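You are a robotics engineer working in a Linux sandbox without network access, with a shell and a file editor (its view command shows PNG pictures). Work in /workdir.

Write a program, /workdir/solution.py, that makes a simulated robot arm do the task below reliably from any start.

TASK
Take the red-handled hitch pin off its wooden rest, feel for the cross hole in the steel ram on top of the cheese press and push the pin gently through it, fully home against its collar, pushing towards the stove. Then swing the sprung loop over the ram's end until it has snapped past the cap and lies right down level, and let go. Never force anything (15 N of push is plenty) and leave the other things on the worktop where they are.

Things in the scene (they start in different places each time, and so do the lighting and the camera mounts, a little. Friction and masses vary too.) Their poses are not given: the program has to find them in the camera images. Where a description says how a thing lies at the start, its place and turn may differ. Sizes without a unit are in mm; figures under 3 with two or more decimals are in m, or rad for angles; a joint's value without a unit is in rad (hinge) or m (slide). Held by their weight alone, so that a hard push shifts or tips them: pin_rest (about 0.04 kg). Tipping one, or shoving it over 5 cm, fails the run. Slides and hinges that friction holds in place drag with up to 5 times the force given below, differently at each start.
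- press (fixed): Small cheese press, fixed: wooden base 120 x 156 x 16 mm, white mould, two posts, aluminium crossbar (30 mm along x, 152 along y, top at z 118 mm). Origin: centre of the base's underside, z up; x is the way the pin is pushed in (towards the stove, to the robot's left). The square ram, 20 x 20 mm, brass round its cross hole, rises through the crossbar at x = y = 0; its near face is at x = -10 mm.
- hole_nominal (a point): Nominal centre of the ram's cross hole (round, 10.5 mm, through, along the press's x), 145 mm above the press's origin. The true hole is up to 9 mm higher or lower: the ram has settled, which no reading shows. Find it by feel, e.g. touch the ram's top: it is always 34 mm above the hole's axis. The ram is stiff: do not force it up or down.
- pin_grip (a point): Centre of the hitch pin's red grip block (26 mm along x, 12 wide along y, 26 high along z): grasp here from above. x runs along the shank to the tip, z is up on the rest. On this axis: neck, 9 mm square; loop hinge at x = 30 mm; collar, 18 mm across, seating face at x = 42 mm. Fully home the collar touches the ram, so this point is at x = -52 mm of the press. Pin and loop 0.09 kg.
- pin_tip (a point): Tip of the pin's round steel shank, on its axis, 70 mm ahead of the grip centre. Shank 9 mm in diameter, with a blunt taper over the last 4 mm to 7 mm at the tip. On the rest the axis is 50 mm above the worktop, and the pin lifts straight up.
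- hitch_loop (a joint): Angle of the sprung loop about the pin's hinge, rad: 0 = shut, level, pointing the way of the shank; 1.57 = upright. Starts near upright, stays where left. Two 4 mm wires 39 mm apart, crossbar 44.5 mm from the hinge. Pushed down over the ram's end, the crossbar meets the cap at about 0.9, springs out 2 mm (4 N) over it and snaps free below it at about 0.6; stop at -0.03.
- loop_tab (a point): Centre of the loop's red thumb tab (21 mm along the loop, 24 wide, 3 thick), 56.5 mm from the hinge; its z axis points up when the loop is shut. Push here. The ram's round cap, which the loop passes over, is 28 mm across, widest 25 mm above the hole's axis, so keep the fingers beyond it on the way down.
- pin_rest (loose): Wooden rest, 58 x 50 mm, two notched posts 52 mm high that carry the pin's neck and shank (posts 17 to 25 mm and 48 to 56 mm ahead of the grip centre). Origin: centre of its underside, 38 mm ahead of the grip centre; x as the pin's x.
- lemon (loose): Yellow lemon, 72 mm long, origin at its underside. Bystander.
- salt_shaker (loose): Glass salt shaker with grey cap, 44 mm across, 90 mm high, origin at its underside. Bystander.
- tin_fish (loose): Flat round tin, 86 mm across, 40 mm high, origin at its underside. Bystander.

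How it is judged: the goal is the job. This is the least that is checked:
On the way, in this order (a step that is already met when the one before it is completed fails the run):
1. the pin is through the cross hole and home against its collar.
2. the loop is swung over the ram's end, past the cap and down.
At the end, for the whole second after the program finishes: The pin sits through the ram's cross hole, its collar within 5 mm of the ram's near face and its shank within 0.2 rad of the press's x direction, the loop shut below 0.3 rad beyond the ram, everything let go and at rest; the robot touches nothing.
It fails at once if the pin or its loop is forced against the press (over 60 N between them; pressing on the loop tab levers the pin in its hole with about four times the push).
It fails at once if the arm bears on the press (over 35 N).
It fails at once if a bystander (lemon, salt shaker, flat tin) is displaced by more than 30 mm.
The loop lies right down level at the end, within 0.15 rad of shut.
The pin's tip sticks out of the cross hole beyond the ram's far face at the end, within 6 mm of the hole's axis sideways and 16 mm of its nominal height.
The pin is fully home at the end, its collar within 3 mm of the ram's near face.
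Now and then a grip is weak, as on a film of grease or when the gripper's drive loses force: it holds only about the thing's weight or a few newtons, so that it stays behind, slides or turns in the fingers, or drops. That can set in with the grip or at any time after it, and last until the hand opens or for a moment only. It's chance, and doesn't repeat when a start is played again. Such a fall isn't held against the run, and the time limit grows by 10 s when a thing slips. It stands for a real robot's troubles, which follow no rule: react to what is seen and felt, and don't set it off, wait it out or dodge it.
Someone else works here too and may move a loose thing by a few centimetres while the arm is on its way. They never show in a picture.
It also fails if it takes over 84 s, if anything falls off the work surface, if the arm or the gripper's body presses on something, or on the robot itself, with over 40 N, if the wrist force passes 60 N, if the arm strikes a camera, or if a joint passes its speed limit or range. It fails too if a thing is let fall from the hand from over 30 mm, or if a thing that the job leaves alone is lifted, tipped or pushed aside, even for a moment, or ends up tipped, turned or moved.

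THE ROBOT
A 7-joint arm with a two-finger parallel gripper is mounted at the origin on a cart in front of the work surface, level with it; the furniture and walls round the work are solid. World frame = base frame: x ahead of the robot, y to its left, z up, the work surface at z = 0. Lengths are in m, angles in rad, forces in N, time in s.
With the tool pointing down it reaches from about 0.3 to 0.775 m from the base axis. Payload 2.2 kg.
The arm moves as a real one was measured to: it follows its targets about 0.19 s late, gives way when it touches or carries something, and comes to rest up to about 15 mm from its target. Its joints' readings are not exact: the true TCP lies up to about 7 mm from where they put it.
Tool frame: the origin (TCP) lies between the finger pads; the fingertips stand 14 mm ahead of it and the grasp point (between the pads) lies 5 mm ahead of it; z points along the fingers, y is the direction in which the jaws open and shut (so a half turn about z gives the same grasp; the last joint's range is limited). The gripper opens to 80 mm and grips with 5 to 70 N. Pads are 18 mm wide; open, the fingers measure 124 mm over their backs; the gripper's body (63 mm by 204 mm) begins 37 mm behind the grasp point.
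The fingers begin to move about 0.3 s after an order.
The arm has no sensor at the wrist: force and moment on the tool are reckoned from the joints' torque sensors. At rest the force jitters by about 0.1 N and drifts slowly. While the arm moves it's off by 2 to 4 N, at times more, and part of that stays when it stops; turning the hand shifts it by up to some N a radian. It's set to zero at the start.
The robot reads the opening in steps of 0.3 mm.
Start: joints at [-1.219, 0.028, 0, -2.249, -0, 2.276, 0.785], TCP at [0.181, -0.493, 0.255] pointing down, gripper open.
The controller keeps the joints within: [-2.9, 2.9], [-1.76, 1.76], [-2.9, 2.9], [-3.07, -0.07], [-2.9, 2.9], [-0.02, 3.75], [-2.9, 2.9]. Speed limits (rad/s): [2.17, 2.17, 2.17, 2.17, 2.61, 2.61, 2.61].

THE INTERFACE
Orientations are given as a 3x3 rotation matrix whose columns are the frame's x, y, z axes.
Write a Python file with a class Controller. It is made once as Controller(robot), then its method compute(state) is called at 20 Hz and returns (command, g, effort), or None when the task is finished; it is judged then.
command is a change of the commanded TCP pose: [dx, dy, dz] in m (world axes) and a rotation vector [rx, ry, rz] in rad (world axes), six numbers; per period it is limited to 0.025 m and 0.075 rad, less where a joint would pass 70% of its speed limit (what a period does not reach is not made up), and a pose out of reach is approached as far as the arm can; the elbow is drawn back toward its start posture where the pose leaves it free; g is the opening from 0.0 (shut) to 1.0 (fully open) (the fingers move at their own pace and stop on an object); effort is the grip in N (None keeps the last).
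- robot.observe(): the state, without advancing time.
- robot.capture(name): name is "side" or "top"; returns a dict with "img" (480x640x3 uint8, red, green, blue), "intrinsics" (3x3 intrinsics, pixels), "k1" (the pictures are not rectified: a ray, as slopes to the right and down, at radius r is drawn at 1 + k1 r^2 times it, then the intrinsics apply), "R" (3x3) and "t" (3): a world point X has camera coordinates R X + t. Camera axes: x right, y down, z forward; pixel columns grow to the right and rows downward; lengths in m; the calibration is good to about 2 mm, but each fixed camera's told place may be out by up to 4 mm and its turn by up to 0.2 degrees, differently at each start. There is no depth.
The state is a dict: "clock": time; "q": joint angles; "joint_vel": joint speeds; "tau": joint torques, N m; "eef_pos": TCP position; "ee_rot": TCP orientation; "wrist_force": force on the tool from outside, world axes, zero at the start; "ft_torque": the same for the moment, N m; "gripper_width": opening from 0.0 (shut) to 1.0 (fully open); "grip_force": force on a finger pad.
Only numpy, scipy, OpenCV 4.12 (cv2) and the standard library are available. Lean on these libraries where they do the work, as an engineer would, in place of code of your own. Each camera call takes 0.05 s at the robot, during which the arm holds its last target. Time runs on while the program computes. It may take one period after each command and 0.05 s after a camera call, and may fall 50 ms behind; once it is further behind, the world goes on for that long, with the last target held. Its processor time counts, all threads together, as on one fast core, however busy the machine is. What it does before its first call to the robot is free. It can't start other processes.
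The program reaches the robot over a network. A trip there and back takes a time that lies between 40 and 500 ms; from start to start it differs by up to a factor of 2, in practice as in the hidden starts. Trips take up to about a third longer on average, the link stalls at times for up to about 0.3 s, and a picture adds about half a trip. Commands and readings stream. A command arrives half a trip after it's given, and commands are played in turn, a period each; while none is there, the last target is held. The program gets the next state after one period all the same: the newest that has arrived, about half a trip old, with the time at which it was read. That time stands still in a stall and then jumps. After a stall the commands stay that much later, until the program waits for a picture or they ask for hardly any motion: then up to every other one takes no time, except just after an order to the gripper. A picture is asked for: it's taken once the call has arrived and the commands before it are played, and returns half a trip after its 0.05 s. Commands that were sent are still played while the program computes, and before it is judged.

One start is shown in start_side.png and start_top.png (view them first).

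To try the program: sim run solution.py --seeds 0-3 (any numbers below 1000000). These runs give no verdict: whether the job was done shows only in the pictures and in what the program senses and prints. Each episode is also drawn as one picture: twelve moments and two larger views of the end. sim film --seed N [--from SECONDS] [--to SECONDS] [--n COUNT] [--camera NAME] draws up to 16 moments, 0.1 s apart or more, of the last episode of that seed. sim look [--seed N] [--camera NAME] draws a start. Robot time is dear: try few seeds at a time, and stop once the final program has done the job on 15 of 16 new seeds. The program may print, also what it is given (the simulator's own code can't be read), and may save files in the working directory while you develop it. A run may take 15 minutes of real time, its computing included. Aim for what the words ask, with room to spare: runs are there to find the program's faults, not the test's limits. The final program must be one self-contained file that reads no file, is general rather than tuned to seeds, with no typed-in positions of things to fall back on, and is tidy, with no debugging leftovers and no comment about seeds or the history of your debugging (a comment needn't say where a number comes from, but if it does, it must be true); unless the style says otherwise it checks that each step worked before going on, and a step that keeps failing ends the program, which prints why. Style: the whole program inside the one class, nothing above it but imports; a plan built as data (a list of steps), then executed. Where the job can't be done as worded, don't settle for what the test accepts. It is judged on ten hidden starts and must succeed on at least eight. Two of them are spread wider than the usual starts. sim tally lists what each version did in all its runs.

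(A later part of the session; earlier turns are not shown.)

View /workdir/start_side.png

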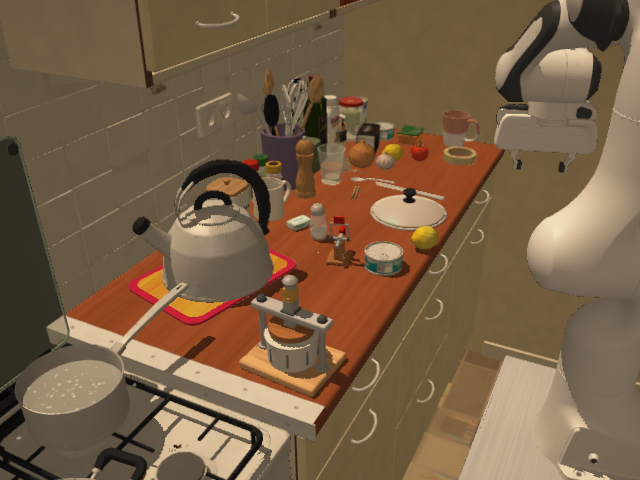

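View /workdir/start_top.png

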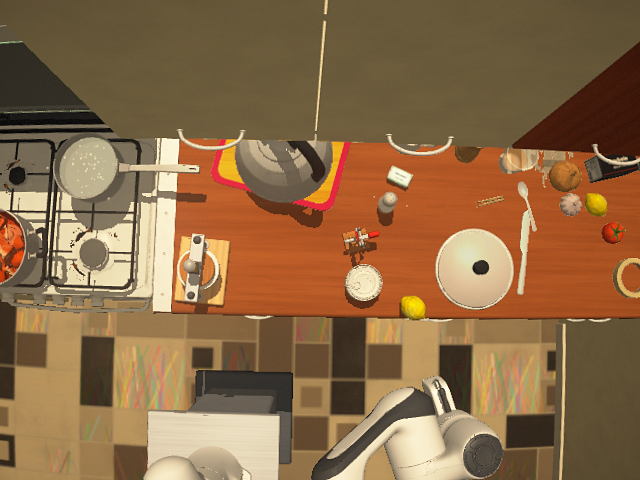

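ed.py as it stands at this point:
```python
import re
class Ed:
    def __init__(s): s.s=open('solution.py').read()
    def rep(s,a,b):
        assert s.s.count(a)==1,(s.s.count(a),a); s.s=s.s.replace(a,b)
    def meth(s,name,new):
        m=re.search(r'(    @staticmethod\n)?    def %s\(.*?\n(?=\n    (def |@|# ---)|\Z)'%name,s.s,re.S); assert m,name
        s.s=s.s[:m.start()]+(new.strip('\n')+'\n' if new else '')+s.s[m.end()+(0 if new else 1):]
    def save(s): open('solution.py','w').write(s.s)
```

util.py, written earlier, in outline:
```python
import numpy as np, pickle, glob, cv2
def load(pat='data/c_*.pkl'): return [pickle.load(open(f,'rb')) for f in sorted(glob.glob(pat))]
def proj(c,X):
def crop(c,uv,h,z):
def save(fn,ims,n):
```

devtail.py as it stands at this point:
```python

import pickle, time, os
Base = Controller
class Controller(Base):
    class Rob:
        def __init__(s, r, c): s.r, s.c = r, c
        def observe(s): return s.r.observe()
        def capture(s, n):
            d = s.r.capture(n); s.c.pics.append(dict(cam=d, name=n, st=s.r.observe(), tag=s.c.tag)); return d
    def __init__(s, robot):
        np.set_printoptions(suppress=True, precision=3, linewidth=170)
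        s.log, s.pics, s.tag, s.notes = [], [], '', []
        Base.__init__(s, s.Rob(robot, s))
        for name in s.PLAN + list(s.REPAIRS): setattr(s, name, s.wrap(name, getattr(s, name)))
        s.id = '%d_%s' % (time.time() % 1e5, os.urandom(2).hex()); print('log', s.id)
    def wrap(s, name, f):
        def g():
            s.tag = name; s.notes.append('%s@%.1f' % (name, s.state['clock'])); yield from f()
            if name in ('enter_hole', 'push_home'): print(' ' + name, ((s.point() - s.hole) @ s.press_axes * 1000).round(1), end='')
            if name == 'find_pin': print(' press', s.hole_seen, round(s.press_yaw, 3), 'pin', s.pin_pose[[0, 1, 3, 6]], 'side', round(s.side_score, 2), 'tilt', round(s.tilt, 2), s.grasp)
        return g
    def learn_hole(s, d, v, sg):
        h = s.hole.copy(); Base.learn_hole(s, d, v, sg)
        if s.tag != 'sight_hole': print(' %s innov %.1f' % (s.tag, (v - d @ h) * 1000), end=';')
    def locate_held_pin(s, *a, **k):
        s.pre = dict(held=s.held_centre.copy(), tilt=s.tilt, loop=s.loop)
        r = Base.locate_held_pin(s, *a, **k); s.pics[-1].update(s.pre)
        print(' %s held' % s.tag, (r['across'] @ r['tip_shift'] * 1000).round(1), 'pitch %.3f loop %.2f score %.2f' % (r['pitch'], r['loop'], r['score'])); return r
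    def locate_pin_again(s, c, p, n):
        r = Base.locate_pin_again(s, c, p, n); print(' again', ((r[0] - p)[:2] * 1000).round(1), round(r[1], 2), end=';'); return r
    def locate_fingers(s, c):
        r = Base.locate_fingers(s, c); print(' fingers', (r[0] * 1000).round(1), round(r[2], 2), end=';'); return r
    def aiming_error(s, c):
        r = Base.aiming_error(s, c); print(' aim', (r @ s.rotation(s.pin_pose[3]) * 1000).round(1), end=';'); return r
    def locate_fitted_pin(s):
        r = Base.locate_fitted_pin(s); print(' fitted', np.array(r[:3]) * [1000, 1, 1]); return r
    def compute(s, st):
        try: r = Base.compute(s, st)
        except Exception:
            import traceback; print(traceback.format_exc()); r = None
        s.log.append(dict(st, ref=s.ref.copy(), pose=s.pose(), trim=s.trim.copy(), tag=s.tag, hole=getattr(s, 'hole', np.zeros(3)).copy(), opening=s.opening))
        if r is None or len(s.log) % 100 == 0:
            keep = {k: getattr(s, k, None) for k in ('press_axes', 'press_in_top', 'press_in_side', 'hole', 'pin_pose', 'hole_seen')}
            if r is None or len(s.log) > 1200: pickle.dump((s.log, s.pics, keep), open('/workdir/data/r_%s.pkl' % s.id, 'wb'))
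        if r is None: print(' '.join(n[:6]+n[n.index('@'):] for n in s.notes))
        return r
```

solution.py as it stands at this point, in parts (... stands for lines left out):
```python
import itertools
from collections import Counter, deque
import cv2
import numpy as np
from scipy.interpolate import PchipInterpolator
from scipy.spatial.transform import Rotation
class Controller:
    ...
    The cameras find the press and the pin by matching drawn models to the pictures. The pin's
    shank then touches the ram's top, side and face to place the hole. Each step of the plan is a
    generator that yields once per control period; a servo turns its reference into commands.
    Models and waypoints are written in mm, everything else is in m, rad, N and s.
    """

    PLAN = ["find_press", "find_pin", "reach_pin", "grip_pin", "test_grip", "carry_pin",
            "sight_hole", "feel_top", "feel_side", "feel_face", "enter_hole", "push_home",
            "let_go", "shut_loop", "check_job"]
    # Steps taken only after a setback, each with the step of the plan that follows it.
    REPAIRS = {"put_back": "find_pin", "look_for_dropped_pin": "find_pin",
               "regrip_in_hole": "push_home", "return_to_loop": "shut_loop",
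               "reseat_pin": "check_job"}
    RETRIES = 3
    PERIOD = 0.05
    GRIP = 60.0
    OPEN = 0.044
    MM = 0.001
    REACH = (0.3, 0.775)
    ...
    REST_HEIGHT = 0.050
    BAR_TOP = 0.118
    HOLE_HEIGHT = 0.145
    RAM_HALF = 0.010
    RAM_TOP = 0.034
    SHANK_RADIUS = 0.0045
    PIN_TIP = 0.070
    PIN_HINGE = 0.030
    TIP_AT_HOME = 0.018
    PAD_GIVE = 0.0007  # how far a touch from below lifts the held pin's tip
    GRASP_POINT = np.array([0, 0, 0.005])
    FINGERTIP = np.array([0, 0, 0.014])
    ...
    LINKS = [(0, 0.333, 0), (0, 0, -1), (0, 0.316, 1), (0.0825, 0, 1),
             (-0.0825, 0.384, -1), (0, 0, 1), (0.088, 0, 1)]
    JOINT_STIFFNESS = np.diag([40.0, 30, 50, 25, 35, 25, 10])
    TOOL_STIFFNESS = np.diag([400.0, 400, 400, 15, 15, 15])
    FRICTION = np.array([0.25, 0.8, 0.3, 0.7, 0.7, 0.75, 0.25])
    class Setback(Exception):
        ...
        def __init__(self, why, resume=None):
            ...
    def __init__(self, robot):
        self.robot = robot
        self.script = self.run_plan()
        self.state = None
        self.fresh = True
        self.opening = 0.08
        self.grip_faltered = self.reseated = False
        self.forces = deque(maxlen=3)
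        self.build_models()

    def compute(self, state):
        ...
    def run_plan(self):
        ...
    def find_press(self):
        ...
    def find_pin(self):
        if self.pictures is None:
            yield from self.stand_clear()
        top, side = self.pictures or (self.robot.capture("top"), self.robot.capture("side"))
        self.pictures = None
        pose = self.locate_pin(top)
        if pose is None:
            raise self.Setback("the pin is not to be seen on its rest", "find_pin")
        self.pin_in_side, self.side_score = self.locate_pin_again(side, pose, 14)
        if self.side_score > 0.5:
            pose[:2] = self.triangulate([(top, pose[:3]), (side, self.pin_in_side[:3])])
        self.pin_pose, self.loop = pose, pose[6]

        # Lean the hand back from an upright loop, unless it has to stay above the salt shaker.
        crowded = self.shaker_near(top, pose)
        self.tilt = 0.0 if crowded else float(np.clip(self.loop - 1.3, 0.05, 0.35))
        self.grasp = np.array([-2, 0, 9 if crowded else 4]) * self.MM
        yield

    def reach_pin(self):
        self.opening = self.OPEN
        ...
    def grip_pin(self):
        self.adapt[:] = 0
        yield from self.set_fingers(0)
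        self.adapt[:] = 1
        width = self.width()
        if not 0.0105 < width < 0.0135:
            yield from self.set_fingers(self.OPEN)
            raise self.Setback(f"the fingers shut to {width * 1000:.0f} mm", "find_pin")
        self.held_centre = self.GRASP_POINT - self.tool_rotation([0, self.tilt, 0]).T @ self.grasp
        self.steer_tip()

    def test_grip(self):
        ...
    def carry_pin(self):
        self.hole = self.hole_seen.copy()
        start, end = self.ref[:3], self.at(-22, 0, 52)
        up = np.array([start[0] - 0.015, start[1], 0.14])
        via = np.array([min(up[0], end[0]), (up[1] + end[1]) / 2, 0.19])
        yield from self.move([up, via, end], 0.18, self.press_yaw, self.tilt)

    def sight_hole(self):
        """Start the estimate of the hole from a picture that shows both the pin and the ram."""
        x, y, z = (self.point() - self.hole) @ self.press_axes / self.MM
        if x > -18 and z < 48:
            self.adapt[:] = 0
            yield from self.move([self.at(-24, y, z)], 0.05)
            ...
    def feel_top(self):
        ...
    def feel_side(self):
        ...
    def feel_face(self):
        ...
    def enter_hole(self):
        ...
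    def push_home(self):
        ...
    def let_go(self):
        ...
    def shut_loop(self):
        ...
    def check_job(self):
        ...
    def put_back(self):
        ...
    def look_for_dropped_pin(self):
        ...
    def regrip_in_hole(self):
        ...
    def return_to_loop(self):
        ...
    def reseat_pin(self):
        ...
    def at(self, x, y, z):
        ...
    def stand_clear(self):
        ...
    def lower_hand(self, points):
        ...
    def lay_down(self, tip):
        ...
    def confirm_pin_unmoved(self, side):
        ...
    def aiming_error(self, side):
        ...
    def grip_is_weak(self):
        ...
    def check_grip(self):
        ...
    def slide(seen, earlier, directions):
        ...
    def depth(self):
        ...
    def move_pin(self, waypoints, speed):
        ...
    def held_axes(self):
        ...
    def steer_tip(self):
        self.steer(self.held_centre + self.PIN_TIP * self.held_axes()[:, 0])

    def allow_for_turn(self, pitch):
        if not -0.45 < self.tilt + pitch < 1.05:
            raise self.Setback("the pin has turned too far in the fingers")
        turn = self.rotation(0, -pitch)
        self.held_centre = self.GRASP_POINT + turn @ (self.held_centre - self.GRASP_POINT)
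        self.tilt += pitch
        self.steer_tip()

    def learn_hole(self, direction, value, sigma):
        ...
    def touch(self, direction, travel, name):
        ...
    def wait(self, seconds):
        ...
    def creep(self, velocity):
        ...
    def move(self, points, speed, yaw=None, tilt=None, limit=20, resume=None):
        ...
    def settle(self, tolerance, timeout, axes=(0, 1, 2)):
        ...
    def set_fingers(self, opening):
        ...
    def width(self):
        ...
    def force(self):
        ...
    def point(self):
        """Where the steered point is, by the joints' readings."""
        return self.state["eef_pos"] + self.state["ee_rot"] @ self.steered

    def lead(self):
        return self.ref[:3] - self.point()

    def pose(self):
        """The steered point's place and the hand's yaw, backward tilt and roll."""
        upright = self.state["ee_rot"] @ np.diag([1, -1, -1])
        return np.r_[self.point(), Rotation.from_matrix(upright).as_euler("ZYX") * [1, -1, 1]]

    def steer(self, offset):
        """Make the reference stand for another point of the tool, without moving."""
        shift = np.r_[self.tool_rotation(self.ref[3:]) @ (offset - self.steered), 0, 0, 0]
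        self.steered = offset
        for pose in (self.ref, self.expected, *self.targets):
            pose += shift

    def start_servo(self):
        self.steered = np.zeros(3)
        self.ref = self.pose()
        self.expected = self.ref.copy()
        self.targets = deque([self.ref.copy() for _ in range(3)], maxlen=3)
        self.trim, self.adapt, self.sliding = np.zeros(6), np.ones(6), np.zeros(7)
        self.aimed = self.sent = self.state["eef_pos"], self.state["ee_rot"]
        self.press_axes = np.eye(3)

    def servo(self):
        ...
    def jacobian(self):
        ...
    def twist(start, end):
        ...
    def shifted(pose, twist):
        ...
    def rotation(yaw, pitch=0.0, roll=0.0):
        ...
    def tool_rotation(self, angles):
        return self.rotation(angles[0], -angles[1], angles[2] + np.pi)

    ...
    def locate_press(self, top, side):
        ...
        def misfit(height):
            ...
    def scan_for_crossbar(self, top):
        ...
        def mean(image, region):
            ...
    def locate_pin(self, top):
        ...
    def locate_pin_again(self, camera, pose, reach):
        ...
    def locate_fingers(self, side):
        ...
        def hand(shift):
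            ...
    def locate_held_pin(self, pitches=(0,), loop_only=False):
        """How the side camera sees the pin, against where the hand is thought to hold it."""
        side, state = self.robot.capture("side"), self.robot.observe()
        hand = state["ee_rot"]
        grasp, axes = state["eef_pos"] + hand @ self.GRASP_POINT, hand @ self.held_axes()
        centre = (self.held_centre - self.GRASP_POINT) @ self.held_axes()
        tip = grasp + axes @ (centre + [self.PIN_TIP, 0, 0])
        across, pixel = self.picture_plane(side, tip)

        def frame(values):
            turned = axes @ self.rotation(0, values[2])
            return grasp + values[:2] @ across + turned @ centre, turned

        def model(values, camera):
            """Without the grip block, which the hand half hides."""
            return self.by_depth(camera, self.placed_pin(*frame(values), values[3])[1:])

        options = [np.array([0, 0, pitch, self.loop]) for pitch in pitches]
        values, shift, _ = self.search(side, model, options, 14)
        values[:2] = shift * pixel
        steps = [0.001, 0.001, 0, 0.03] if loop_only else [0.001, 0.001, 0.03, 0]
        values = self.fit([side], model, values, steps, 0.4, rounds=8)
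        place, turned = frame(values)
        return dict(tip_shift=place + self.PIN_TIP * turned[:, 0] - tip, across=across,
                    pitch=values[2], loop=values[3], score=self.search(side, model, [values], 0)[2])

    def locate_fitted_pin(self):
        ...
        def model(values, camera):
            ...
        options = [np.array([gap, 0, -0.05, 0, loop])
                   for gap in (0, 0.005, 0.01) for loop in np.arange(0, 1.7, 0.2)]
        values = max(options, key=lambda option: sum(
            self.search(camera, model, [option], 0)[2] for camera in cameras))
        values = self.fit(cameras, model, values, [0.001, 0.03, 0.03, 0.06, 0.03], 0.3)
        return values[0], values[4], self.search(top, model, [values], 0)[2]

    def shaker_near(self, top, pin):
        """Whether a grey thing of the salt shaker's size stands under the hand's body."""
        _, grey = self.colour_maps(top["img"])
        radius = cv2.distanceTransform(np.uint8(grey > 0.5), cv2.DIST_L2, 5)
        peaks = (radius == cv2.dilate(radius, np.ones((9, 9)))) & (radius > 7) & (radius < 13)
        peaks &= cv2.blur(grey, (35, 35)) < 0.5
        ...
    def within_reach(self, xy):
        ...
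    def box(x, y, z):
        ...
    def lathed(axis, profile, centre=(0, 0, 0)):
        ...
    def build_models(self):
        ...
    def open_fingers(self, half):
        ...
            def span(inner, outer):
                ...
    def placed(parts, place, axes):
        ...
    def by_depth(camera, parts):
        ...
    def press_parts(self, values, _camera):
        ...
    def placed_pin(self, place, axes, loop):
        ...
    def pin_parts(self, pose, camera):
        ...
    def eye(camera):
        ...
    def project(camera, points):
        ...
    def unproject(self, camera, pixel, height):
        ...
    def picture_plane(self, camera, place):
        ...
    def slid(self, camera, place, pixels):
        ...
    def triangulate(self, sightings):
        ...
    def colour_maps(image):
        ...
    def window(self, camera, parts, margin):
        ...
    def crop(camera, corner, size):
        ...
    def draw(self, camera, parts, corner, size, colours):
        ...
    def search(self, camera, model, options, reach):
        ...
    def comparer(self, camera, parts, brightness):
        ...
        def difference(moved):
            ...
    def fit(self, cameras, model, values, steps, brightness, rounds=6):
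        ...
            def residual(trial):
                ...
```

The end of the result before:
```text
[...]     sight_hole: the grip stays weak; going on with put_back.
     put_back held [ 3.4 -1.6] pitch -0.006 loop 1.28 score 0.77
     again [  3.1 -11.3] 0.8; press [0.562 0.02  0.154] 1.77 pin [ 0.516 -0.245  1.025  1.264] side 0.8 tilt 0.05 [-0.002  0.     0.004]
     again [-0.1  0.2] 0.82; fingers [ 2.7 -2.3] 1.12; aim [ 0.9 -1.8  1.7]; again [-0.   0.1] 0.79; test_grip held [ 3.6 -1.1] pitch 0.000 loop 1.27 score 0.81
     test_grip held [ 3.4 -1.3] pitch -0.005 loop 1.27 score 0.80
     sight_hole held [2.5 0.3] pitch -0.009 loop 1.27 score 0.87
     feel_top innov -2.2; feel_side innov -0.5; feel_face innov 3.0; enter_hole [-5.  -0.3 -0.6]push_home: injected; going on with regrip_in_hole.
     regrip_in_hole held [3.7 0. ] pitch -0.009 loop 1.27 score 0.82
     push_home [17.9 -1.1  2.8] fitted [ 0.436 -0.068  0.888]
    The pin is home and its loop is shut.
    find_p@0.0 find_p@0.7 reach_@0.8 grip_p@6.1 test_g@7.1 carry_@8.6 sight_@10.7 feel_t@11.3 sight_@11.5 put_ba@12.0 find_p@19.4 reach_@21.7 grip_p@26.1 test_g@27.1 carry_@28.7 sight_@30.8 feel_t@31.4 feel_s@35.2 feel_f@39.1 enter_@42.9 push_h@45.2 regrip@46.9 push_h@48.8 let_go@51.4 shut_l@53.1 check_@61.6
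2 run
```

```bash
cd /workdir; python3 - <<'E'
from ed import Ed
e=Ed()
e.rep('''        self.held_centre = self.GRASP_POINT - self.tool_rotation([0, self.tilt, 0]).T @ self.grasp
''','')
e.rep('''self.steer(self.held_centre + self.PIN_TIP * self.held_axes()[:, 0])''','''self.steer(self.GRASP_POINT + self.held_axes() @ ([self.PIN_TIP, 0, 0] - self.grasp))''')
e.rep('''        turn = self.rotation(0, -pitch)
        self.held_centre = self.GRASP_POINT + turn @ (self.held_centre - self.GRASP_POINT)
''','')
e.rep('''        centre = (self.held_centre - self.GRASP_POINT) @ self.held_axes()
        tip = grasp + axes @ (centre + [self.PIN_TIP, 0, 0])''','''        tip = grasp + axes @ ([self.PIN_TIP, 0, 0] - self.grasp)''')
e.rep("values[:2] @ across + turned @ centre, turned","values[:2] @ across - turned @ self.grasp, turned")
e.rep("return self.rotation(angles[0], -angles[1], angles[2] + np.pi)","return self.rotation(angles[0], -angles[1], angles[2]) @ self.hand_down")
e.meth('pose','''
    def pose(self):
        """The steered point's place and the hand's yaw (-pi/2 to 3 pi/2), backward tilt and roll."""
        turn = Rotation.from_matrix(self.state["ee_rot"] @ self.hand_down)
        yaw, pitch, roll = turn.as_euler("ZYX")
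        return np.r_[self.point(), yaw + 2 * np.pi * (yaw < -np.pi / 2), -pitch, roll]
''')
e.rep('''        self.press_axes = np.eye(3)

''','''
''')
e.rep('''        self.forces = deque(maxlen=3)
''','''        self.forces = deque(maxlen=3)
        self.press_axes = np.eye(3)
        self.hand_down = np.diag([1, -1, -1])
''')
e.rep('''        # Lean the hand back from an upright loop, unless it has to stay above the salt shaker.
        crowded = self.shaker_near(top, pose)
''','''        # Use the half-turned grasp where the last joint would run out of range.
        if pose[3] - np.arctan2(pose[1], pose[0]) > 3.25 and self.hand_down[0, 0] > 0:
            self.hand_down = np.diag([-1, 1, -1])
            self.start_servo()

        # Lean the hand back from an upright loop, unless its body has to stay high.
        crowded = self.tall_thing_near(top, pose)
''')
e.meth('shaker_near','''
    def tall_thing_near(self, top, pin):
        """Whether the hand's body will be over the salt shaker, or its end over a big grey thing."""
        _, grey = self.colour_maps(top["img"])
        radius = cv2.distanceTransform(np.uint8(grey > 0.5), cv2.DIST_L2, 5)
        axes = self.rotation(pin[3])
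        end = self.project(top, pin[:3] + axes @ [0, -0.102, 0.04])
        if cv2.getRectSubPix(radius, (9, 9), tuple(end)).max() > 19:
            return True
        peaks = (radius == cv2.dilate(radius, np.ones((9, 9)))) & (radius > 7) & (radius < 13)
        peaks &= cv2.blur(grey, (35, 35)) < 0.6
        for row, column in np.argwhere(peaks):
            x, y, _ = (self.unproject(top, (column, row), 0.05) - pin[:3]) @ axes
            if -0.075 < x < 0.055 and abs(y) < 0.13:
                return True
        return False
''')
e.save()
s=open('devtail.py').read().replace("held=s.held_centre.copy(),","held=s.grasp.copy(),"); open('devtail.py','w').write(s)
E
cat > t13.py <<'E'
from util import *; from solution import Controller; import time
np.set_printoptions(suppress=True,precision=2,linewidth=160)
class R:
    def capture(s,n): return s.p['cam']
    def observe(s): return s.p['st']
r=R(); v=Controller(r)
for f in sorted(glob.glob('data/r_15*.pkl')):
    log,pics,k=pickle.load(open(f,'rb')); P=[p for p in pics if p['tag']=='sight_hole']
    r.p=p=P[-1]; v.loop=p['loop']; v.grasp=np.array([-2,0,4])*.001; out=[]
    for d in (0,.25,.55,.85,1.2,-.35):
        v.tilt=p['tilt']-d; t=time.process_time(); x=v.locate_held_pin(np.arange(-.6,1.7,.1)); out.append(x['pitch']-d)
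    print(f[-8:-4],np.array(out),round(x['score'],2),round(time.process_time()-t,2),v.tall_thing_near(pics[0]['cam'],k['pin_pose']),k['pin_pose'][:2])
E
python3 t13.py; cat solution.py | sed -n 1,560p; awk 'length>100' solution.py
```

```text
418b [0.02 0.02 0.02 0.02 0.02 0.02] 0.84 0.05 True [ 0.6 -0.2]
6748 [0.02 0.02 0.02 0.02 0.02 0.02] 0.83 0.05 False [ 0.53 -0.16]
5301 [-0.01 -0.02 -0.02 -0.02 -0.02 -0.02] 0.89 0.05 True [ 0.52 -0.47]
5805 [0. 0. 0. 0. 0. 0.] 0.91 0.05 False [ 0.58 -0.26]
6c8f [0.01 0.01 0.01 0.01 0.   0.01] 0.85 0.06 True [ 0.6  -0.21]
795e [-0. -0. -0. -0. -0. -0.] 0.88 0.05 False [ 0.58 -0.22]
f264 [0.02 0.02 0.02 0.02 0.02 0.01] 0.89 0.06 False [ 0.47 -0.24]
71c2 [0.01 0.01 0.01 0.02 0.01 0.02] 0.92 0.06 True [ 0.51 -0.28]
d1e5 [0.03 0.03 0.03 0.03 0.03 0.03] 0.85 0.05 False [ 0.51 -0.21]
d5a6 [-0.01 -0.01 -0.01 -0.01 -0.01 -0.01] 0.86 0.05 True [ 0.6 -0.2]
b297 [-0.01 -0.02 -0.02 -0.02 -0.02 -0.01] 0.86 0.05 True [ 0.6 -0.2]
cd2a [-0.01 -0.01 -0.01 -0.02 -0.02 -0.01] 0.89 0.05 True [ 0.52 -0.47]
fb67 [-0.01 -0.01 -0.02 -0.01 -0.01 -0.01] 0.91 0.06 True [ 0.51 -0.45]
660a [ 0.  0.  0.  0. -0.  0.] 0.88 0.05 False [ 0.53 -0.36]
dcbc [-0.01 -0.01 -0.01 -0.01 -0.01 -0.01] 0.9 0.06 True [ 0.51 -0.45]
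4aa0 [-0.01 -0.01 -0.01 -0.01 -0.01 -0.01] 0.87 0.05 False [ 0.52 -0.24]
import itertools
from collections import Counter, deque

import cv2
import numpy as np
from scipy.interpolate import PchipInterpolator
from scipy.spatial.transform import Rotation


class Controller:
    """Fits a hitch pin through the ram of a cheese press and shuts its loop.

    The cameras find the press and the pin by matching drawn models to the pictures. The pin's
    shank then touches the ram's top, side and face to place the hole. Each step of the plan is a
    generator that yields once per control period; a servo turns its reference into commands.
    Models and waypoints are written in mm, everything else is in m, rad, N and s.
    """

    PLAN = ["find_press", "find_pin", "reach_pin", "grip_pin", "test_grip", "carry_pin",
            "sight_hole", "feel_top", "feel_side", "feel_face", "enter_hole", "push_home",
            "let_go", "shut_loop", "check_job"]
    # Steps taken only after a setback, each with the step of the plan that follows it.
    REPAIRS = {"put_back": "find_pin", "look_for_dropped_pin": "find_pin",
               "regrip_in_hole": "push_home", "return_to_loop": "shut_loop",
               "reseat_pin": "check_job"}
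    RETRIES = 3

    PERIOD = 0.05
    GRIP = 60.0
    OPEN = 0.044
    MM = 0.001
    REACH = (0.3, 0.775)

    # The parts.
    REST_HEIGHT = 0.050
    BAR_TOP = 0.118
    HOLE_HEIGHT = 0.145
    RAM_HALF = 0.010
    RAM_TOP = 0.034
    SHANK_RADIUS = 0.0045
    PIN_TIP = 0.070
    PIN_HINGE = 0.030
    TIP_AT_HOME = 0.018
    PAD_GIVE = 0.0007  # how far a touch from below lifts the held pin's tip
    GRASP_POINT = np.array([0, 0, 0.005])
    FINGERTIP = np.array([0, 0, 0.014])

    # The arm: modified Denavit-Hartenberg rows (a, d, quarter turns of alpha), then a rough
    # model of its stiffness and joint friction that agrees with logged moves.
    LINKS = [(0, 0.333, 0), (0, 0, -1), (0, 0.316, 1), (0.0825, 0, 1),
             (-0.0825, 0.384, -1), (0, 0, 1), (0.088, 0, 1)]
    JOINT_STIFFNESS = np.diag([40.0, 30, 50, 25, 35, 25, 10])
    TOOL_STIFFNESS = np.diag([400.0, 400, 400, 15, 15, 15])
    FRICTION = np.array([0.25, 0.8, 0.3, 0.7, 0.7, 0.75, 0.25])

    class Setback(Exception):
        """A step did not work; the plan goes on at `resume`, or ends if that is None."""

        def __init__(self, why, resume=None):
            super().__init__(why)
            self.resume = resume

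    def __init__(self, robot):
        self.robot = robot
        self.script = self.run_plan()
        self.state = None
        self.fresh = True
        self.opening = 0.08
        self.grip_faltered = self.reseated = False
        self.forces = deque(maxlen=3)
        self.press_axes = np.eye(3)
        self.hand_down = np.diag([1, -1, -1])
        self.build_models()

    def compute(self, state):
        first = self.state is None
        self.fresh = first or state["clock"] > self.state["clock"]
        self.state = state
        self.forces.append(state["wrist_force"])
        self.grip_faltered |= self.grip_is_weak()
        if first:
            self.start_servo()
        try:
            next(self.script)
        except StopIteration:
            return None
        return self.servo(), self.opening / 0.08, self.GRIP

    def run_plan(self):
        steps, failures = deque(self.PLAN), Counter()
        while steps:
            step = steps.popleft()
            try:
                yield from getattr(self, step)()
            except self.Setback as setback:
                failures[step] += 1
                resume = setback.resume
                if resume is None or failures[step] > self.RETRIES:
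                    print(f"Giving up at {step}: {setback}.")
                    return
                print(f"{step}: {setback}; going on with {resume}.")
                self.adapt[:] = 1
                steps = deque(self.PLAN[self.PLAN.index(self.REPAIRS.get(resume, resume)):])
                if resume in self.REPAIRS:
                    steps.appendleft(resume)
        print("The pin is home and its loop is shut.")

    # ------------------------------------------------------------------ the steps

    def find_press(self):
        top, side = self.robot.capture("top"), self.robot.capture("side")
        found = self.locate_press(top, side)
        yield
        if found is None:
            raise self.Setback("the press is not to be seen", "find_press")
        from_top, self.press_in_side = found
        self.press_yaw = (from_top[2] + self.press_in_side[2]) / 2
        self.press_axes = self.rotation(self.press_yaw)
        xy = self.triangulate([(top, np.r_[from_top[:2], self.BAR_TOP]),
                               (side, np.r_[self.press_in_side[:2], self.BAR_TOP])])
        self.hole_seen = np.r_[xy, self.press_in_side[3]]
        self.press_in_top = np.r_[from_top[:3], self.press_in_side[3]]
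        self.pictures = top, side

    def find_pin(self):
        if self.pictures is None:
            yield from self.stand_clear()
        top, side = self.pictures or (self.robot.capture("top"), self.robot.capture("side"))
        self.pictures = None
        pose = self.locate_pin(top)
        if pose is None:
            raise self.Setback("the pin is not to be seen on its rest", "find_pin")
        self.pin_in_side, self.side_score = self.locate_pin_again(side, pose, 14)
        if self.side_score > 0.5:
            pose[:2] = self.triangulate([(top, pose[:3]), (side, self.pin_in_side[:3])])
        self.pin_pose, self.loop = pose, pose[6]

        # Use the half-turned grasp where the last joint would run out of range.
        if pose[3] - np.arctan2(pose[1], pose[0]) > 3.25 and self.hand_down[0, 0] > 0:
            self.hand_down = np.diag([-1, 1, -1])
            self.start_servo()

        # Lean the hand back from an upright loop, unless its body has to stay high.
        crowded = self.tall_thing_near(top, pose)
        self.tilt = 0.0 if crowded else float(np.clip(self.loop - 1.3, 0.05, 0.35))
        self.grasp = np.array([-2, 0, 9 if crowded else 4]) * self.MM
        yield

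    def reach_pin(self):
        self.opening = self.OPEN
        self.steer(self.GRASP_POINT)
        axes, yaw = self.rotation(self.pin_pose[3]), self.pin_pose[3]
        grasp = self.pin_pose[:3] + axes @ self.grasp
        above = grasp + axes @ [-0.008, 0, 0.052] - [0.015, 0, 0]
        via = np.r_[(self.ref[:2] + 2 * above[:2]) / 3, max(self.ref[2] - 0.06, 0.16)]
        yield from self.move([via, above], 0.3, yaw, self.tilt)
        yield from self.settle(0.002, 1.0)
        side = self.robot.capture("side")
        self.confirm_pin_unmoved(side)
        grasp += self.aiming_error(side)
        yield from self.lower_hand([grasp + [0, 0, 0.028], grasp])
        self.confirm_pin_unmoved(self.robot.capture("side"))

    def grip_pin(self):
        self.adapt[:] = 0
        yield from self.set_fingers(0)
        self.adapt[:] = 1
        width = self.width()
        if not 0.0105 < width < 0.0135:
            yield from self.set_fingers(self.OPEN)
            raise self.Setback(f"the fingers shut to {width * 1000:.0f} mm", "find_pin")
        self.steer_tip()

    def test_grip(self):
        """Lift the pin just clear of its rest, where it can still be put back."""
        self.on_rest = before = self.locate_held_pin(loop_only=True)
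        yield
        if self.grip_is_weak():
            yield from self.set_fingers(0.030)
            raise self.Setback("the grip is weak", "grip_pin")
        visible = before["score"] > 0.5
        if visible:
            self.loop = before["loop"]
        self.tip_on_rest = self.point()
        yield from self.move([self.tip_on_rest + [0, 0, 0.011]], 0.02)
        yield from self.wait(0.3)
        slid = np.linalg.norm(self.locate_held_pin()["tip_shift"] - before["tip_shift"])
        if self.grip_is_weak() or (visible and slid > 0.005):
            yield from self.lay_down(self.tip_on_rest)
            raise self.Setback("the pin did not come along", "find_pin")

    def carry_pin(self):
        self.hole = self.hole_seen.copy()
        start, end = self.ref[:3], self.at(-22, 0, 52)
        up = np.array([start[0] - 0.015, start[1], 0.14])
        via = np.array([min(up[0], end[0]), (up[1] + end[1]) / 2, 0.19])
        yield from self.move([up, via, end], 0.18, self.press_yaw, self.tilt)

    def sight_hole(self):
        """Start the estimate of the hole from a picture that shows both the pin and the ram."""
        x, y, z = (self.point() - self.hole) @ self.press_axes / self.MM
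        if x > -18 and z < 48:
            self.adapt[:] = 0
            yield from self.move([self.at(-24, y, z)], 0.05)
            self.adapt[:] = 1
        yield from self.move([self.at(-22, 0, 52)], 0.08, self.press_yaw, self.tilt)
        yield from self.settle(0.002, 1.0)
        self.grip_faltered = False
        self.check_grip()
        self.sighting = seen = self.locate_held_pin(np.arange(-0.6, 1.7, 0.1))
        if seen["score"] < 0.3:
            raise self.Setback("the pin is not to be seen in the fingers", "sight_hole")
        turned = abs(seen["pitch"]) > 0.06
        if turned:
            self.allow_for_turn(seen["pitch"])
        # A tip that points up has given way to a light touch.
        if self.grip_is_weak() or seen["pitch"] < -0.15:
            raise self.Setback("the grip stays weak", "put_back")
        if turned:
            raise self.Setback(f"the pin has turned by {seen['pitch']:.2f} rad", "sight_hole")
        self.hole, self.hole_covariance = self.hole_seen.copy(), np.eye(3) * 0.006 ** 2
        ram = self.press_in_side[[0, 1, 3]]
        for direction in seen["across"]:
            self.learn_hole(direction, direction @ (ram - seen["tip_shift"]), 0.0007)

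    def feel_top(self):
        yield from self.move_pin([(-8, 0, 50), (10, 0, 47)], 0.05)
        yield from self.settle(0.0015, 0.6)
        up = self.press_axes[:, 2]
        height = yield from self.touch(-up, 0.018, "top")
        self.learn_hole(up, -height - self.RAM_TOP - self.SHANK_RADIUS + self.PAD_GIVE, 0.0005)

    def feel_side(self):
        yield from self.move_pin([(10, 2, 45), (4, 22, 44), (2, 26, 24), (2, 21, 2)], 0.065)
        yield from self.settle(0.0015, 0.6)
        left = self.press_axes[:, 1]
        side = yield from self.touch(-left, 0.013, "side")
        self.learn_hole(left, -side - self.RAM_HALF - self.SHANK_RADIUS, 0.0004)

    def feel_face(self):
        yield from self.move_pin([(0, 19, 1), (-17, 19, 0), (-21, 12, 0), (-17, 7, 0)], 0.05)
        yield from self.settle(0.003, 0.6)
        ahead = self.press_axes[:, 0]
        face = yield from self.touch(ahead, 0.013, "face")
        self.learn_hole(ahead, face + self.RAM_HALF, 0.0005)
        self.depth_tolerance = 0.002

    def enter_hole(self):
        """Feed the tip in; if it meets the face, spiral over that under a light push."""
        yield from self.move_pin([(-15, 6, 0), (-15, 0, 0), (-13, 0, 0)], 0.03)
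        yield from self.settle(0.0006, 1.5, axes=(1, 2))
        ahead = self.press_axes[:, 0]
        self.free_force = self.force()
        self.adapt[0] = 0
        along, turn = -13.0, 0.0
        while self.depth() < -0.005:
            self.check_grip()
            if turn > 5 * np.pi:
                raise self.Setback("the hole was not found", "sight_hole")
            push, lead = (self.free_force - self.force()) @ ahead, self.lead() @ ahead
            pressing = push > 3 or lead > 0.011
            if self.fresh and not pressing:
                along += 10 * self.PERIOD
            if self.fresh and (pressing or turn > 0) and self.depth() < -0.0082:
                turn += 3 * self.PERIOD
            radius = 0.9 * np.sqrt(turn)
            self.ref[:3] = self.at(along, radius * np.cos(turn), radius * np.sin(turn))
            yield

    def push_home(self):
        """The pin is home when it bears a firm push at the right depth."""
        ahead = self.press_axes[:, 0]
        self.adapt[:] = 0
        while ((self.free_force - self.force()) @ ahead < 8 and self.lead() @ ahead < 0.025
               and self.depth() < self.TIP_AT_HOME + self.depth_tolerance + 0.003):
            yield from self.creep(ahead * 0.018)
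        yield from self.wait(0.3)
        short = self.TIP_AT_HOME - self.depth()
        yield from self.move([self.ref[:3] - ahead * max(self.lead() @ ahead - 0.002, 0)], 0.05)
        if short > self.depth_tolerance:
            raise self.Setback(f"the pin stopped {short / self.MM:.0f} mm short", "sight_hole")
        if short < -0.002 - self.depth_tolerance:
            raise self.Setback("the pin slid in the fingers", "regrip_in_hole")

    def let_go(self):
        yield from self.set_fingers(0.030)
        self.adapt[:] = 1
        self.steer(self.FINGERTIP)
        yield from self.move([self.at(-58, 0, 30)], 0.06)

    def shut_loop(self):
        """Swing the loop over with the shut fingertips.

        They grip the tab, so on the way down they must gain on its end, which draws the pin home;
        lagging behind it would push the pin back out.
        """
        self.opening = 0
        height = 52
        behind = -41 + height / np.tan(max(self.loop, 1.2) + 0.1)
        yield from self.move([self.at(-56, 0, height), self.at(behind, 0, height)], 0.06,
                             self.press_yaw, 0)
        yield from self.settle(0.002, 0.8)
        free = self.force()
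        self.adapt[:] = 0
        arc = [(5, height), (15, 47), (22, 41), (28, 33), (31.5, 23), (33, 12)]
        yield from self.move([self.at(x, 0, z) for x, z in arc], 0.035, limit=14)
        ahead, _, up = self.press_axes.T
        while (self.ref[:3] - self.hole) @ up > -0.024:
            low = (self.point() - self.hole) @ up < 0.005
            if (self.force() - free) @ up > (4 if low else 8):
                break
            gaining = (self.ref[:3] - self.hole) @ ahead < 0.040
            yield from self.creep(0.006 * gaining * ahead - 0.014 * up)
        yield from self.move([self.ref[:3] + 0.004 * ahead], 0.015)
        yield from self.move([self.at(47, 0, 25), self.at(44, 0, 85)], 0.1)
        self.adapt[:] = 1

    def check_job(self):
        yield from self.stand_clear()
        gap, self.loop, score = self.locate_fitted_pin()
        if score < 0.4:
            raise self.Setback("the pin is not to be seen in the ram")
        if self.loop > 0.1:
            raise self.Setback(f"the loop stands at {self.loop:.2f} rad", "return_to_loop")
        if gap > (0.003 if self.reseated else 0.0018):
            raise self.Setback(f"the collar is {gap / self.MM:.1f} mm from the ram", "reseat_pin")

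    # ------------------------------------------------------------------ the repairs

    def put_back(self):
        """Lay the pin on its rest again, so that it can be gripped afresh."""
        above = self.tip_on_rest + [0, 0, 0.02]
        over = np.array([above[0] - 0.015, above[1], 0.15])
        yield from self.move([self.at(-60, 0, 52), over, above], 0.15, self.pin_pose[3], self.tilt)
        yield from self.settle(0.001, 1.2)
        self.grip_faltered = False
        self.check_grip()
        seen = self.locate_held_pin(np.arange(-0.6, 1.7, 0.1))
        if abs(seen["pitch"]) > 0.25:
            raise self.Setback("the pin hangs from a weak grip")
        slid = self.slide(seen, self.on_rest, self.rotation(self.pin_pose[3])[:, [0, 2]])
        yield from self.lay_down(self.tip_on_rest - slid)

    def look_for_dropped_pin(self):
        self.opening = self.OPEN
        yield from self.stand_clear()
        self.pictures = self.robot.capture("top"), self.robot.capture("side")
        pose = self.locate_pin(self.pictures[0])
        if pose is None or np.linalg.norm(pose[:2] - self.pin_pose[:2]) > 0.02:
            raise self.Setback("the pin has fallen where it can't be gripped upright")

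    def regrip_in_hole(self):
        """Take a fresh grip on a pin that is deep enough in the hole to stay there."""
        ahead = self.press_axes[:, 0]
        seen = self.locate_held_pin()
        slid = self.slide(seen, self.sighting, self.press_axes[:, :1])
        if seen["score"] < 0.3 or self.depth() + slid @ ahead < 0.008:
            raise self.Setback("the pin is not in the hole", "sight_hole")
        self.adapt[:] = 0
        yield from self.set_fingers(0.024)
        yield from self.move([self.point() + slid], 0.04)
        yield from self.wait(0.4)
        yield from self.set_fingers(0)
        self.depth_tolerance = 0.004

    def return_to_loop(self):
        yield from self.move([self.at(-56, 0, 100), self.at(-56, 0, 60)], 0.2)

    def reseat_pin(self):
        """Push on the back of the grip block with the shut fingertips."""
        yield from self.move([self.at(-92, 0, 80), self.at(-92, 0, 40)], 0.2)
        yield from self.move([self.at(-92, 0, -6)], 0.06, limit=10)
        yield from self.settle(0.002, 0.6)
        ahead, free = self.press_axes[:, 0], self.force()
        self.adapt[:] = 0
        while (free - self.force()) @ ahead < 6 and self.lead() @ ahead < 0.02 and self.depth() < -0.06:
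            yield from self.creep(ahead * 0.018)
        yield from self.wait(0.2)
        yield from self.move([self.at(-88, 0, -6), self.at(-88, 0, 60)], 0.08)
        self.adapt[:] = 1
        self.reseated = True

    # ------------------------------------------------------------------ parts of steps

    def at(self, x, y, z):
        """The place x, y, z mm from the hole's centre along the press's axes."""
        return self.hole + self.press_axes @ [x, y, z] * self.MM

    def stand_clear(self):
        """Rise and draw back towards the base, so that both cameras see the worktop."""
        self.steer(self.FINGERTIP)
        here = self.ref[:3]
        up = here + [0, 0, 0.03]
        radius = np.hypot(*here[:2])
        over = np.r_[here[:2] * (1 - 0.025 / radius), max(up[2], 0.17)]
        clear = np.r_[here[:2] * max(radius - 0.2, 0.32) / radius, 0.26]
        yield from self.move([up, over, clear], 0.25, tilt=0)
        yield from self.wait(0.2)

    def lower_hand(self, points):
        """Go down through the points; give way if the hand's body brushes something at its side."""
        free, given = self.force(), np.zeros(3)
        for _ in itertools.chain(self.move(points, 0.045, limit=15, resume="find_pin"),
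                                 self.settle(0.001, 1.0)):
            push = (self.force() - free) * [1, 1, 0]
            if np.linalg.norm(push) > (2.5 if given.any() else 3.5):
                step = 0.003 * push * self.PERIOD
                given += step
                self.trim[:3] += step
                self.adapt[:] = 0
            self.opening = min(self.OPEN + 2 * np.linalg.norm(given), 0.08)
            yield
        if given.any():
            self.trim[:3] += self.lead()
            self.ref[:3] = self.point()

    def lay_down(self, tip):
        """Lower the pin into the rest's notches, trying to either side if it meets their rims."""
        _, left, up = self.rotation(self.pin_pose[3]).T
        for offset in (0, 1.3, -1.3, 2.6, -2.6):
            yield from self.move([tip + (offset * left + 9 * up) * self.MM], 0.02)
            yield from self.settle(0.0006, 1.2)
            free = self.force()
            self.adapt[2] = 0
            while (self.point() - tip) @ up > 0.001 and self.lead() @ up > -0.01:
                if (self.force() - free) @ up > 2.5 and self.lead() @ up < -0.004:
                    break
                yield from self.creep(-0.007 * up)
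            self.ref[2] = self.point()[2]
            yield from self.wait(0.2)
            self.adapt[2] = 1
            if (self.point() - tip) @ up < 0.003:
                yield from self.set_fingers(self.OPEN)
                return
        raise self.Setback("the pin does not go back on its rest")

    def confirm_pin_unmoved(self, side):
        pose, score = self.locate_pin_again(side, self.pin_in_side, 4)
        moved = np.linalg.norm(pose[:2] - self.pin_in_side[:2])
        if self.side_score > 0.5 and (score < 0.55 * self.side_score or moved > 0.005):
            raise self.Setback("the pin has been moved", "find_pin")

    def aiming_error(self, side):
        """What to add to the pin's place so that the side camera sees the pads line up with it."""
        shift, across, score = self.locate_fingers(side)
        if score < 0.9 or self.side_score < 0.5:
            return np.zeros(3)
        error = across @ (self.pin_in_side[:3] - self.pin_pose[:3]) - shift
        return 0.9 * error.clip(-0.01, 0.01) @ across

    def grip_is_weak(self):
        return self.state["grip_force"] < self.GRIP / 2 or self.width() < 0.008

    def check_grip(self):
        if self.width() < 0.008:
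            raise self.Setback("the pin has dropped", "look_for_dropped_pin")
        if self.grip_faltered:
            raise self.Setback("the grip faltered", "sight_hole")

    @staticmethod
    def slide(seen, earlier, directions):
        """The least shift along the given columns that explains how the tip has moved in the hand."""
        moved = seen["across"] @ (seen["tip_shift"] - earlier["tip_shift"])
        return directions @ np.linalg.lstsq(seen["across"] @ directions, moved, rcond=0.3)[0]

    def depth(self):
        """How far the steered point is past the ram's centre."""
        return (self.point() - self.hole) @ self.press_axes[:, 0]

    def move_pin(self, waypoints, speed):
        """Take the pin's tip through waypoints round the hole, watching the grip."""
        path = [self.at(*waypoint) for waypoint in waypoints]
        for _ in self.move(path, speed, limit=10, resume="sight_hole"):
            self.check_grip()
            yield

    def held_axes(self):
        """The held pin's axes in the tool frame: it is level when the hand leans by `tilt`."""
        return self.tool_rotation([0, self.tilt, 0]).T

    def steer_tip(self):
        self.steer(self.GRASP_POINT + self.held_axes() @ ([self.PIN_TIP, 0, 0] - self.grasp))

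    def allow_for_turn(self, pitch):
        if not -0.45 < self.tilt + pitch < 1.05:
            raise self.Setback("the pin has turned too far in the fingers")
        self.tilt += pitch
        self.steer_tip()

    def learn_hole(self, direction, value, sigma):
        """Kalman update of the hole's place from a measurement of it along one direction."""
        spread = self.hole_covariance @ direction
        gain = spread / (direction @ spread + sigma ** 2)
        self.hole = self.hole + gain * (value - direction @ self.hole)
        self.hole_covariance = self.hole_covariance - np.outer(gain, spread)

    def touch(self, direction, travel, name):
        """Creep until the ram holds the pin up; return how far along the direction its tip is."""
        start, free = self.ref[:3].copy(), self.force()
        self.adapt[:3] = 1 - np.abs(direction @ self.press_axes)
        contact = None
        while (contact is None and not self.grip_faltered and self.lead() @ direction < 0.018
               and (self.point() - start) @ direction < travel):
            yield from self.creep(direction * 0.009)
            push = (free - self.force()) @ direction
            if push > 4.5 or (push > 2.2 and self.lead() @ direction > 0.0045):
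                place = self.point() @ direction
                yield from self.wait(0.25)
                if self.point() @ direction - place < 0.0012 and self.lead() @ direction > 0.0025:
                    contact = place
        self.ref[:3] -= direction * (self.lead() @ direction)
        yield from self.wait(0.15)
        self.adapt[:] = 1
        if contact is None or self.grip_faltered:
            yield from self.move([start], 0.05)
            self.check_grip()
            raise self.Setback(f"the ram's {name} was not felt", "sight_hole")
        return contact

    # ------------------------------------------------------------------ motion

    def wait(self, seconds):
        for _ in range(round(seconds / self.PERIOD)):
            yield

    def creep(self, velocity):
        """One period at this velocity, or at rest while no new reading comes."""
        if self.fresh:
            self.ref[:3] += velocity * self.PERIOD
        yield

    def move(self, points, speed, yaw=None, tilt=None, limit=20, resume=None):
        """Take the steered point smoothly through `points`; stop if the force changes by `limit`."""
        points = np.vstack([self.ref[:3], *points])
        along = np.r_[0, np.cumsum(np.linalg.norm(np.diff(points, axis=0), axis=1) + 1e-6)]
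        path = PchipInterpolator(along / along[-1], points)
        angles = self.ref[3:5].copy()
        turn = np.array([angles[0] if yaw is None else yaw,
                         angles[1] if tilt is None else tilt]) - angles
        cruise = max(along[-1] / speed, np.linalg.norm(turn) / 1.3, self.PERIOD)
        cruise, ramp = round(cruise / self.PERIOD), round(np.clip(cruise / self.PERIOD, 3, 10))
        progress = np.cumsum(np.convolve(np.ones(cruise), np.ones(ramp))) / (cruise * ramp)
        free = self.force()
        for share in progress:
            self.ref[:5] = *path(share), *(angles + share * turn)
            yield
            # Turning the hand shifts the force reading.
            if np.linalg.norm(self.force() - free) > limit + 8 * np.linalg.norm(turn):
                yield from self.move([path(max(share - 0.02 / along[-1], 0))], 0.1, limit=np.inf)
                raise self.Setback("something is in the way", resume)

    def settle(self, tolerance, timeout, axes=(0, 1, 2)):
        """Wait until the steered point has stayed at its reference for a moment."""
        steady = 0
        for _ in self.wait(timeout):
            yield
            error = np.linalg.norm(self.lead() @ self.press_axes[:, axes])
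            steady = steady + self.fresh if error < tolerance else 0
            if steady >= 3:
                return
        while (free - self.force()) @ ahead < 6 and self.lead() @ ahead < 0.02 and self.depth() < -0.06:
        """The least shift along the given columns that explains how the tip has moved in the hand."""
        """Take the steered point smoothly through `points`; stop if the force changes by `limit`."""
        """The steered point's place and the hand's yaw (-pi/2 to 3 pi/2), backward tilt and roll."""
            self.trim[:3] += 0.2 * self.press_axes @ (self.adapt[:3] * (change[:3] @ self.press_axes))
        self.sliding = np.clip(self.sliding + inverse @ self.twist(self.aimed, aimed) / 0.002, -1, 1)
        """Whether the hand's body will be over the salt shaker, or its end over a big grey thing."""
        cover = np.dstack([self.draw(camera, parts, corner, size, dict(zip(materials[i:], channels)))
```

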